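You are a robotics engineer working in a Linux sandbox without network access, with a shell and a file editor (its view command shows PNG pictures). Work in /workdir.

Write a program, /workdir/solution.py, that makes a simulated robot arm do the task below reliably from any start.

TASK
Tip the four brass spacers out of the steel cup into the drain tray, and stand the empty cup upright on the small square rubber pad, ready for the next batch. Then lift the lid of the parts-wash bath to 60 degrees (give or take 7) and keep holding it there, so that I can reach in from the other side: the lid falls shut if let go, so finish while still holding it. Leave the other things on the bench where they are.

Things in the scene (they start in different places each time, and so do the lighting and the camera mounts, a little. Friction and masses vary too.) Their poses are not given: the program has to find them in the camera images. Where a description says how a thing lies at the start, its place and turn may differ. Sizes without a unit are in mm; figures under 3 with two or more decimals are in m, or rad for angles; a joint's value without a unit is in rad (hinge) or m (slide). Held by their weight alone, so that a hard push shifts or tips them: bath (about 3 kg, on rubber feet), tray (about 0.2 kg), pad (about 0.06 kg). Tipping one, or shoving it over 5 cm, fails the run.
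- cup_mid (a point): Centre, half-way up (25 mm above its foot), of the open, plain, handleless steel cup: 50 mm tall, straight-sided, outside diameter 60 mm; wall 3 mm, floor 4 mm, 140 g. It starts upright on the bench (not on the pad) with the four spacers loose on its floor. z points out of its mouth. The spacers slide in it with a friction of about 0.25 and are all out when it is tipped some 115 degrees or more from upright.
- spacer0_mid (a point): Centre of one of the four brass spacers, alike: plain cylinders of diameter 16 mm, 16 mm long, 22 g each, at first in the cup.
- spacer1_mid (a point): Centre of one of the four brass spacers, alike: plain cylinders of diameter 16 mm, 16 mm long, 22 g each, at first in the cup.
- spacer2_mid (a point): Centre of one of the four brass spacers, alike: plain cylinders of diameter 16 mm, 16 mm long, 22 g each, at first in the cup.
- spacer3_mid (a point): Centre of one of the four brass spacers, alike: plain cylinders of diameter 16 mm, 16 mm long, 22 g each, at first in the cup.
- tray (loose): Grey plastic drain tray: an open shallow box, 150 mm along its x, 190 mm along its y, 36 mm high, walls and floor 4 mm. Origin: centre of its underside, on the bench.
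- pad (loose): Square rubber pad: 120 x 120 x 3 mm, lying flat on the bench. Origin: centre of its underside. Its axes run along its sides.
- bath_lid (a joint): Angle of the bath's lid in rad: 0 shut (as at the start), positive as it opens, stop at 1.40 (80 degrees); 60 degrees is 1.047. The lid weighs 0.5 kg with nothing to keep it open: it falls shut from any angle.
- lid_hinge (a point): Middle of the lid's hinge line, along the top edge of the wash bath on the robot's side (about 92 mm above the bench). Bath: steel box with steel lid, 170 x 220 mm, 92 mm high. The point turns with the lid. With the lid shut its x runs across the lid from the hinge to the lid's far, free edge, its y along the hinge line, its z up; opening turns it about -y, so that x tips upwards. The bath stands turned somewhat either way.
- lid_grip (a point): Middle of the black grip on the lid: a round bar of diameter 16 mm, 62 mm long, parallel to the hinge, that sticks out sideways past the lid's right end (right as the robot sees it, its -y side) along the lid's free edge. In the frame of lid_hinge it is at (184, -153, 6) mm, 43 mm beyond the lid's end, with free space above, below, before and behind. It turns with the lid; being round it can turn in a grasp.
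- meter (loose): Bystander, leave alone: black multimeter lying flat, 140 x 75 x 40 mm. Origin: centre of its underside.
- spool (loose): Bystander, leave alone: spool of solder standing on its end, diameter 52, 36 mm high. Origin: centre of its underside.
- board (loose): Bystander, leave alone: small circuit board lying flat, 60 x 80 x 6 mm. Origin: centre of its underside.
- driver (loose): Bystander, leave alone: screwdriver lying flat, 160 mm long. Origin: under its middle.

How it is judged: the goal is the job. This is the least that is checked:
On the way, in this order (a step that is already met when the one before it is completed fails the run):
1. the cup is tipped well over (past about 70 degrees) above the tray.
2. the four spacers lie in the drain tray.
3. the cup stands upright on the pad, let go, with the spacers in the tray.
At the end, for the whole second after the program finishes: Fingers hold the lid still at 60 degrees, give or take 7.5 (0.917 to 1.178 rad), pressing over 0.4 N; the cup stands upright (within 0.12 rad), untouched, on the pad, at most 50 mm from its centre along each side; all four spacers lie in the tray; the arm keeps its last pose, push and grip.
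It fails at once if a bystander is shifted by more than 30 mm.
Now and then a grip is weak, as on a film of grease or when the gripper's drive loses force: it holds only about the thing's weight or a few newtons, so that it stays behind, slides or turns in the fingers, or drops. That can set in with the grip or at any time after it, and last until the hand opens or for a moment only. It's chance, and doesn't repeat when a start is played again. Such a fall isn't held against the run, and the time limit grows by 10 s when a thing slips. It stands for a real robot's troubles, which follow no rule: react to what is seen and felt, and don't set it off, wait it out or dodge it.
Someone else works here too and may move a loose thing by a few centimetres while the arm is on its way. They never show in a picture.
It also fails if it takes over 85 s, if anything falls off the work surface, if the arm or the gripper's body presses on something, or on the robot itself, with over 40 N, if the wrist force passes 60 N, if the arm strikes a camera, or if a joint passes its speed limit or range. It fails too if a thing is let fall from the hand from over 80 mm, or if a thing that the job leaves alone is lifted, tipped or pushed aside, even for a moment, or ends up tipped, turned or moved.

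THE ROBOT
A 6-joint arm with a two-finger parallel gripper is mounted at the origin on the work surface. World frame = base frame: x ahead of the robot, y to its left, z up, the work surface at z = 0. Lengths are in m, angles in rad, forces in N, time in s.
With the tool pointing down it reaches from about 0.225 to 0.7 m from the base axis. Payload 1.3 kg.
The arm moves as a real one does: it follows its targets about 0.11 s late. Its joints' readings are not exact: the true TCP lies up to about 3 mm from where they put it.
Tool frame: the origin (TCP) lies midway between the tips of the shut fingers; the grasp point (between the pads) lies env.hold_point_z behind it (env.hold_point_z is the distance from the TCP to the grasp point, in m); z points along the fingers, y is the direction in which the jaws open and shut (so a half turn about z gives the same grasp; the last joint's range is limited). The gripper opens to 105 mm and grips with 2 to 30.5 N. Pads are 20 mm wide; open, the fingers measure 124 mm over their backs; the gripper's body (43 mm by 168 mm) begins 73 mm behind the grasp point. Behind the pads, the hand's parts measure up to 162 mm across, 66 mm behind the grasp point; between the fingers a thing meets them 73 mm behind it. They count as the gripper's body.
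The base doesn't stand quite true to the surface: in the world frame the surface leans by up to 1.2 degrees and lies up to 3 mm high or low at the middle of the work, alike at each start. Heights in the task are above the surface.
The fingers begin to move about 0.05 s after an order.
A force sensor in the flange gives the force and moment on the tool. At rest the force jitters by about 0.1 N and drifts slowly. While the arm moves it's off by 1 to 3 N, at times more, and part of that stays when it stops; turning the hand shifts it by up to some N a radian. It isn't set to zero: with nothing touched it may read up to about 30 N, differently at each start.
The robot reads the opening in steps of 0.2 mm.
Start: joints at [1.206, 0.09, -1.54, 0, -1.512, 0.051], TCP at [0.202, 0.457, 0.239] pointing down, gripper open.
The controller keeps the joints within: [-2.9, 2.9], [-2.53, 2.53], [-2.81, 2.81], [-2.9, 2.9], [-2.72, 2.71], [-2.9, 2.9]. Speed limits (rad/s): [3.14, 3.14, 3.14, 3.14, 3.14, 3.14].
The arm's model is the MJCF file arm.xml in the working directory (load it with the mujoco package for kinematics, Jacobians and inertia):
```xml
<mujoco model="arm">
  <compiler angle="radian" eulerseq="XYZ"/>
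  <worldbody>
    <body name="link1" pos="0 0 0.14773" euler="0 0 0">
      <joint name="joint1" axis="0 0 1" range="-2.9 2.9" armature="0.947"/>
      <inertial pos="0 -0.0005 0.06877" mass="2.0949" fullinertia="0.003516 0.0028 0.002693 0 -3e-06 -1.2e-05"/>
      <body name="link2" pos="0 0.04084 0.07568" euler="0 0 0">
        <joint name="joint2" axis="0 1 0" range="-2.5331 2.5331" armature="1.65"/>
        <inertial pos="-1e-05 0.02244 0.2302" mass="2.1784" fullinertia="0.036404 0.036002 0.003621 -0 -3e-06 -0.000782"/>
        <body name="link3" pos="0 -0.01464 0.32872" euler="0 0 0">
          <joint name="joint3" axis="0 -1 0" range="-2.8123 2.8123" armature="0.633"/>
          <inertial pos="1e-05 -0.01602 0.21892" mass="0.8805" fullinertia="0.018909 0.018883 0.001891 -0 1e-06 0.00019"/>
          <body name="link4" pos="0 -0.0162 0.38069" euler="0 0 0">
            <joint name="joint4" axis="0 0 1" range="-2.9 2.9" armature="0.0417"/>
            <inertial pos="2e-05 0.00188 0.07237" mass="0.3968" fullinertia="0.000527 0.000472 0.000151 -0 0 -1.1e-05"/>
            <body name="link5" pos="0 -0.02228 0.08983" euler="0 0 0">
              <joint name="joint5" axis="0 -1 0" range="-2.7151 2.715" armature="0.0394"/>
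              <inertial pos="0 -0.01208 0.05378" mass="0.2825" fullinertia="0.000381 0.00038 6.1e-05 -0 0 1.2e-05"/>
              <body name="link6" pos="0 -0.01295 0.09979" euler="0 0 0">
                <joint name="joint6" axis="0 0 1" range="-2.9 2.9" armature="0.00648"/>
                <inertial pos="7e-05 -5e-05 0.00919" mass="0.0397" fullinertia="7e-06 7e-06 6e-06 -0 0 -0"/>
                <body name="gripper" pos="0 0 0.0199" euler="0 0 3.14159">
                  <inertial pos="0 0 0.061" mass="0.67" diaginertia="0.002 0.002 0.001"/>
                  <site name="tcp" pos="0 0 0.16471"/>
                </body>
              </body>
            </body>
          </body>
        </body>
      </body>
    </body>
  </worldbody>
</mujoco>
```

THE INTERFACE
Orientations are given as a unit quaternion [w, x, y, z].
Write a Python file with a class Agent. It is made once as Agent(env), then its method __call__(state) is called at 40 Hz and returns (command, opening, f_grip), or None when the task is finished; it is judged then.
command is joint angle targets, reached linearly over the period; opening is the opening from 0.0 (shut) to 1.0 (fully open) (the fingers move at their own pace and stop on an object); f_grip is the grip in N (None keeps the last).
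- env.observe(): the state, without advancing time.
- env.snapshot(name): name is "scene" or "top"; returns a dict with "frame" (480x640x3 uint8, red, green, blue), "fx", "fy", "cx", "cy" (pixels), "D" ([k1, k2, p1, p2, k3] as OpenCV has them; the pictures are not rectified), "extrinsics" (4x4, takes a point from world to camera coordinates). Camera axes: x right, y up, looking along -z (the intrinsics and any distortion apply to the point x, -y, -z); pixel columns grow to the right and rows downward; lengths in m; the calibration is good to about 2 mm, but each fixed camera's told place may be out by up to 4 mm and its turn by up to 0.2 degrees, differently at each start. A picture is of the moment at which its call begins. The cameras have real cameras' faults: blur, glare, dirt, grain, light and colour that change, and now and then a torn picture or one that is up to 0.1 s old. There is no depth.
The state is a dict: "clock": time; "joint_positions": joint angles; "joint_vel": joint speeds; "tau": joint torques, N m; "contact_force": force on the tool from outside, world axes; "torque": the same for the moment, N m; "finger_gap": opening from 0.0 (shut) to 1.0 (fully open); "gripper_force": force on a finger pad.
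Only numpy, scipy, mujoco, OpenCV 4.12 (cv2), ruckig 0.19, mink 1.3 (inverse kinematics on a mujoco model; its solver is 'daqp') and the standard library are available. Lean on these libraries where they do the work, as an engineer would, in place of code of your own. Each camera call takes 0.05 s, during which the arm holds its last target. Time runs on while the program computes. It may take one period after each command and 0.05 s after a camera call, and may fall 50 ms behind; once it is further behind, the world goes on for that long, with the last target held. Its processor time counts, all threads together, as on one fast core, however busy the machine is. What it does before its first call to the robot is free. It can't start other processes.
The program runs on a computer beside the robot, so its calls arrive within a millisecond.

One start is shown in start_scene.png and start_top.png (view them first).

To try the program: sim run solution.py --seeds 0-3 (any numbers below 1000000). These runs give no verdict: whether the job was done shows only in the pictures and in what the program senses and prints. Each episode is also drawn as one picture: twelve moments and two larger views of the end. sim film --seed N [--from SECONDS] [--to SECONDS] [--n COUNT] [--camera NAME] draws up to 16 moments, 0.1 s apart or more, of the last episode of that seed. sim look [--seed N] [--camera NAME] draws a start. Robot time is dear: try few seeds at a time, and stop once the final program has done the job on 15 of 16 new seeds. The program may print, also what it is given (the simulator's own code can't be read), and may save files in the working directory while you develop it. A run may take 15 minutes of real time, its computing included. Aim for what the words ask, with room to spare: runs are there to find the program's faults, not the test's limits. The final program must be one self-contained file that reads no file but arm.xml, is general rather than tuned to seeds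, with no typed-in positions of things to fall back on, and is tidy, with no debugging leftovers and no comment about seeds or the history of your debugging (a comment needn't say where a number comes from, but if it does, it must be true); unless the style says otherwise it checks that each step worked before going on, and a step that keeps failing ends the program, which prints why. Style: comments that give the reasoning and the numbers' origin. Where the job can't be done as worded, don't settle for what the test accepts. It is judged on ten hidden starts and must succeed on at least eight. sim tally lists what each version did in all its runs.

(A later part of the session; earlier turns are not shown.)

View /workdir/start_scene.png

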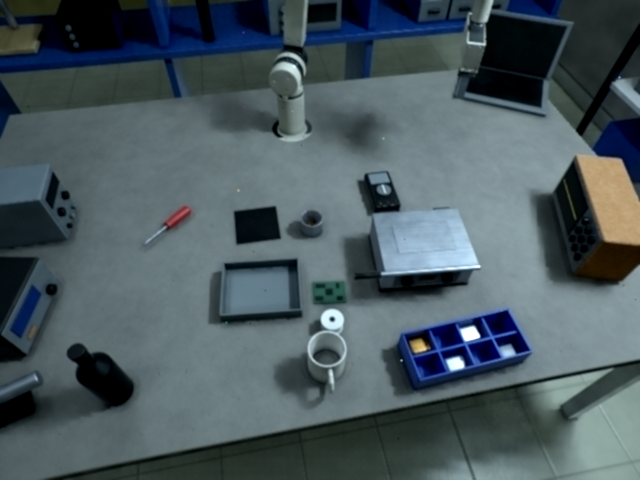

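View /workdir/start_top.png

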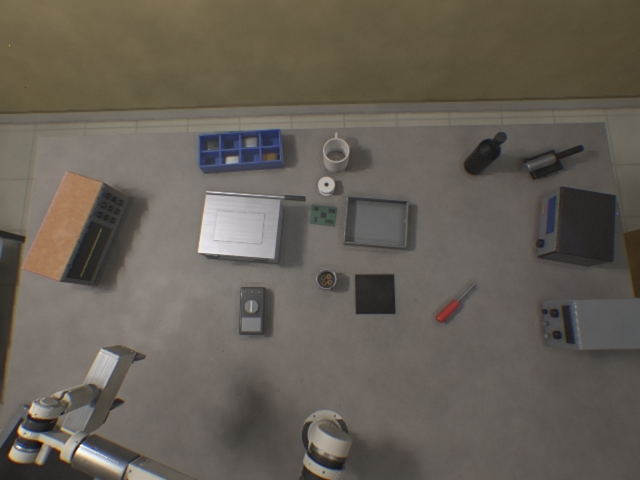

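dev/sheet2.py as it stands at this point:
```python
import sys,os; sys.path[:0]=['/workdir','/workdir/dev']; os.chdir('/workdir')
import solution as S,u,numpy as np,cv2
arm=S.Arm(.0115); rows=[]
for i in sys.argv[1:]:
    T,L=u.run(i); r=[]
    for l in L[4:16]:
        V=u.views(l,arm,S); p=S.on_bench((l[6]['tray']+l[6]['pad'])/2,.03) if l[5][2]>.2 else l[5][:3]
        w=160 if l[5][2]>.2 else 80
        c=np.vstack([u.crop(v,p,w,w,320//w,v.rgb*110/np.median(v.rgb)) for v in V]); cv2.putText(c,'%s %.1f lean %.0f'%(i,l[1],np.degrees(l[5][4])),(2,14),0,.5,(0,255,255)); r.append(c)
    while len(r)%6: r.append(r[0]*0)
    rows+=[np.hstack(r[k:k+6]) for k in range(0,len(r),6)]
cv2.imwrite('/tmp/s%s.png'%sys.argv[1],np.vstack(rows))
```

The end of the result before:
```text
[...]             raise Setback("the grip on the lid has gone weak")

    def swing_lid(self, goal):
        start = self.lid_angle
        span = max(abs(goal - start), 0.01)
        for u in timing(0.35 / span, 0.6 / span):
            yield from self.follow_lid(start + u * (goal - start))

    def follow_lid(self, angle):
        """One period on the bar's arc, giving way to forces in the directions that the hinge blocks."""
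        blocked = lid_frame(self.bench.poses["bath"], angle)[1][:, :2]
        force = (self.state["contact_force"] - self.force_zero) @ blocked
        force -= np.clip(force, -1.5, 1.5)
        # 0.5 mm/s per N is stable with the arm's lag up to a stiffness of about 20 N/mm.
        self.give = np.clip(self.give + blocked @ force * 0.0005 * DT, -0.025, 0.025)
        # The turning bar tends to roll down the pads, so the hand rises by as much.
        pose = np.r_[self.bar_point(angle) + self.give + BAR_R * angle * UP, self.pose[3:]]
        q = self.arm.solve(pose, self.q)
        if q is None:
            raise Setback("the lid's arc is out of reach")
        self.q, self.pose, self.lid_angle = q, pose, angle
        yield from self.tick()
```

```bash
cd /workdir; python dev/sheet2.py 118; python dev/sheet2.py 117; python -c "
import cv2,numpy as np
cv2.imwrite('/tmp/s.png',np.vstack([cv2.imread('/tmp/s118.png'),cv2.imread('/tmp/s117.png')[:640]]))"
```

View /tmp/s.png

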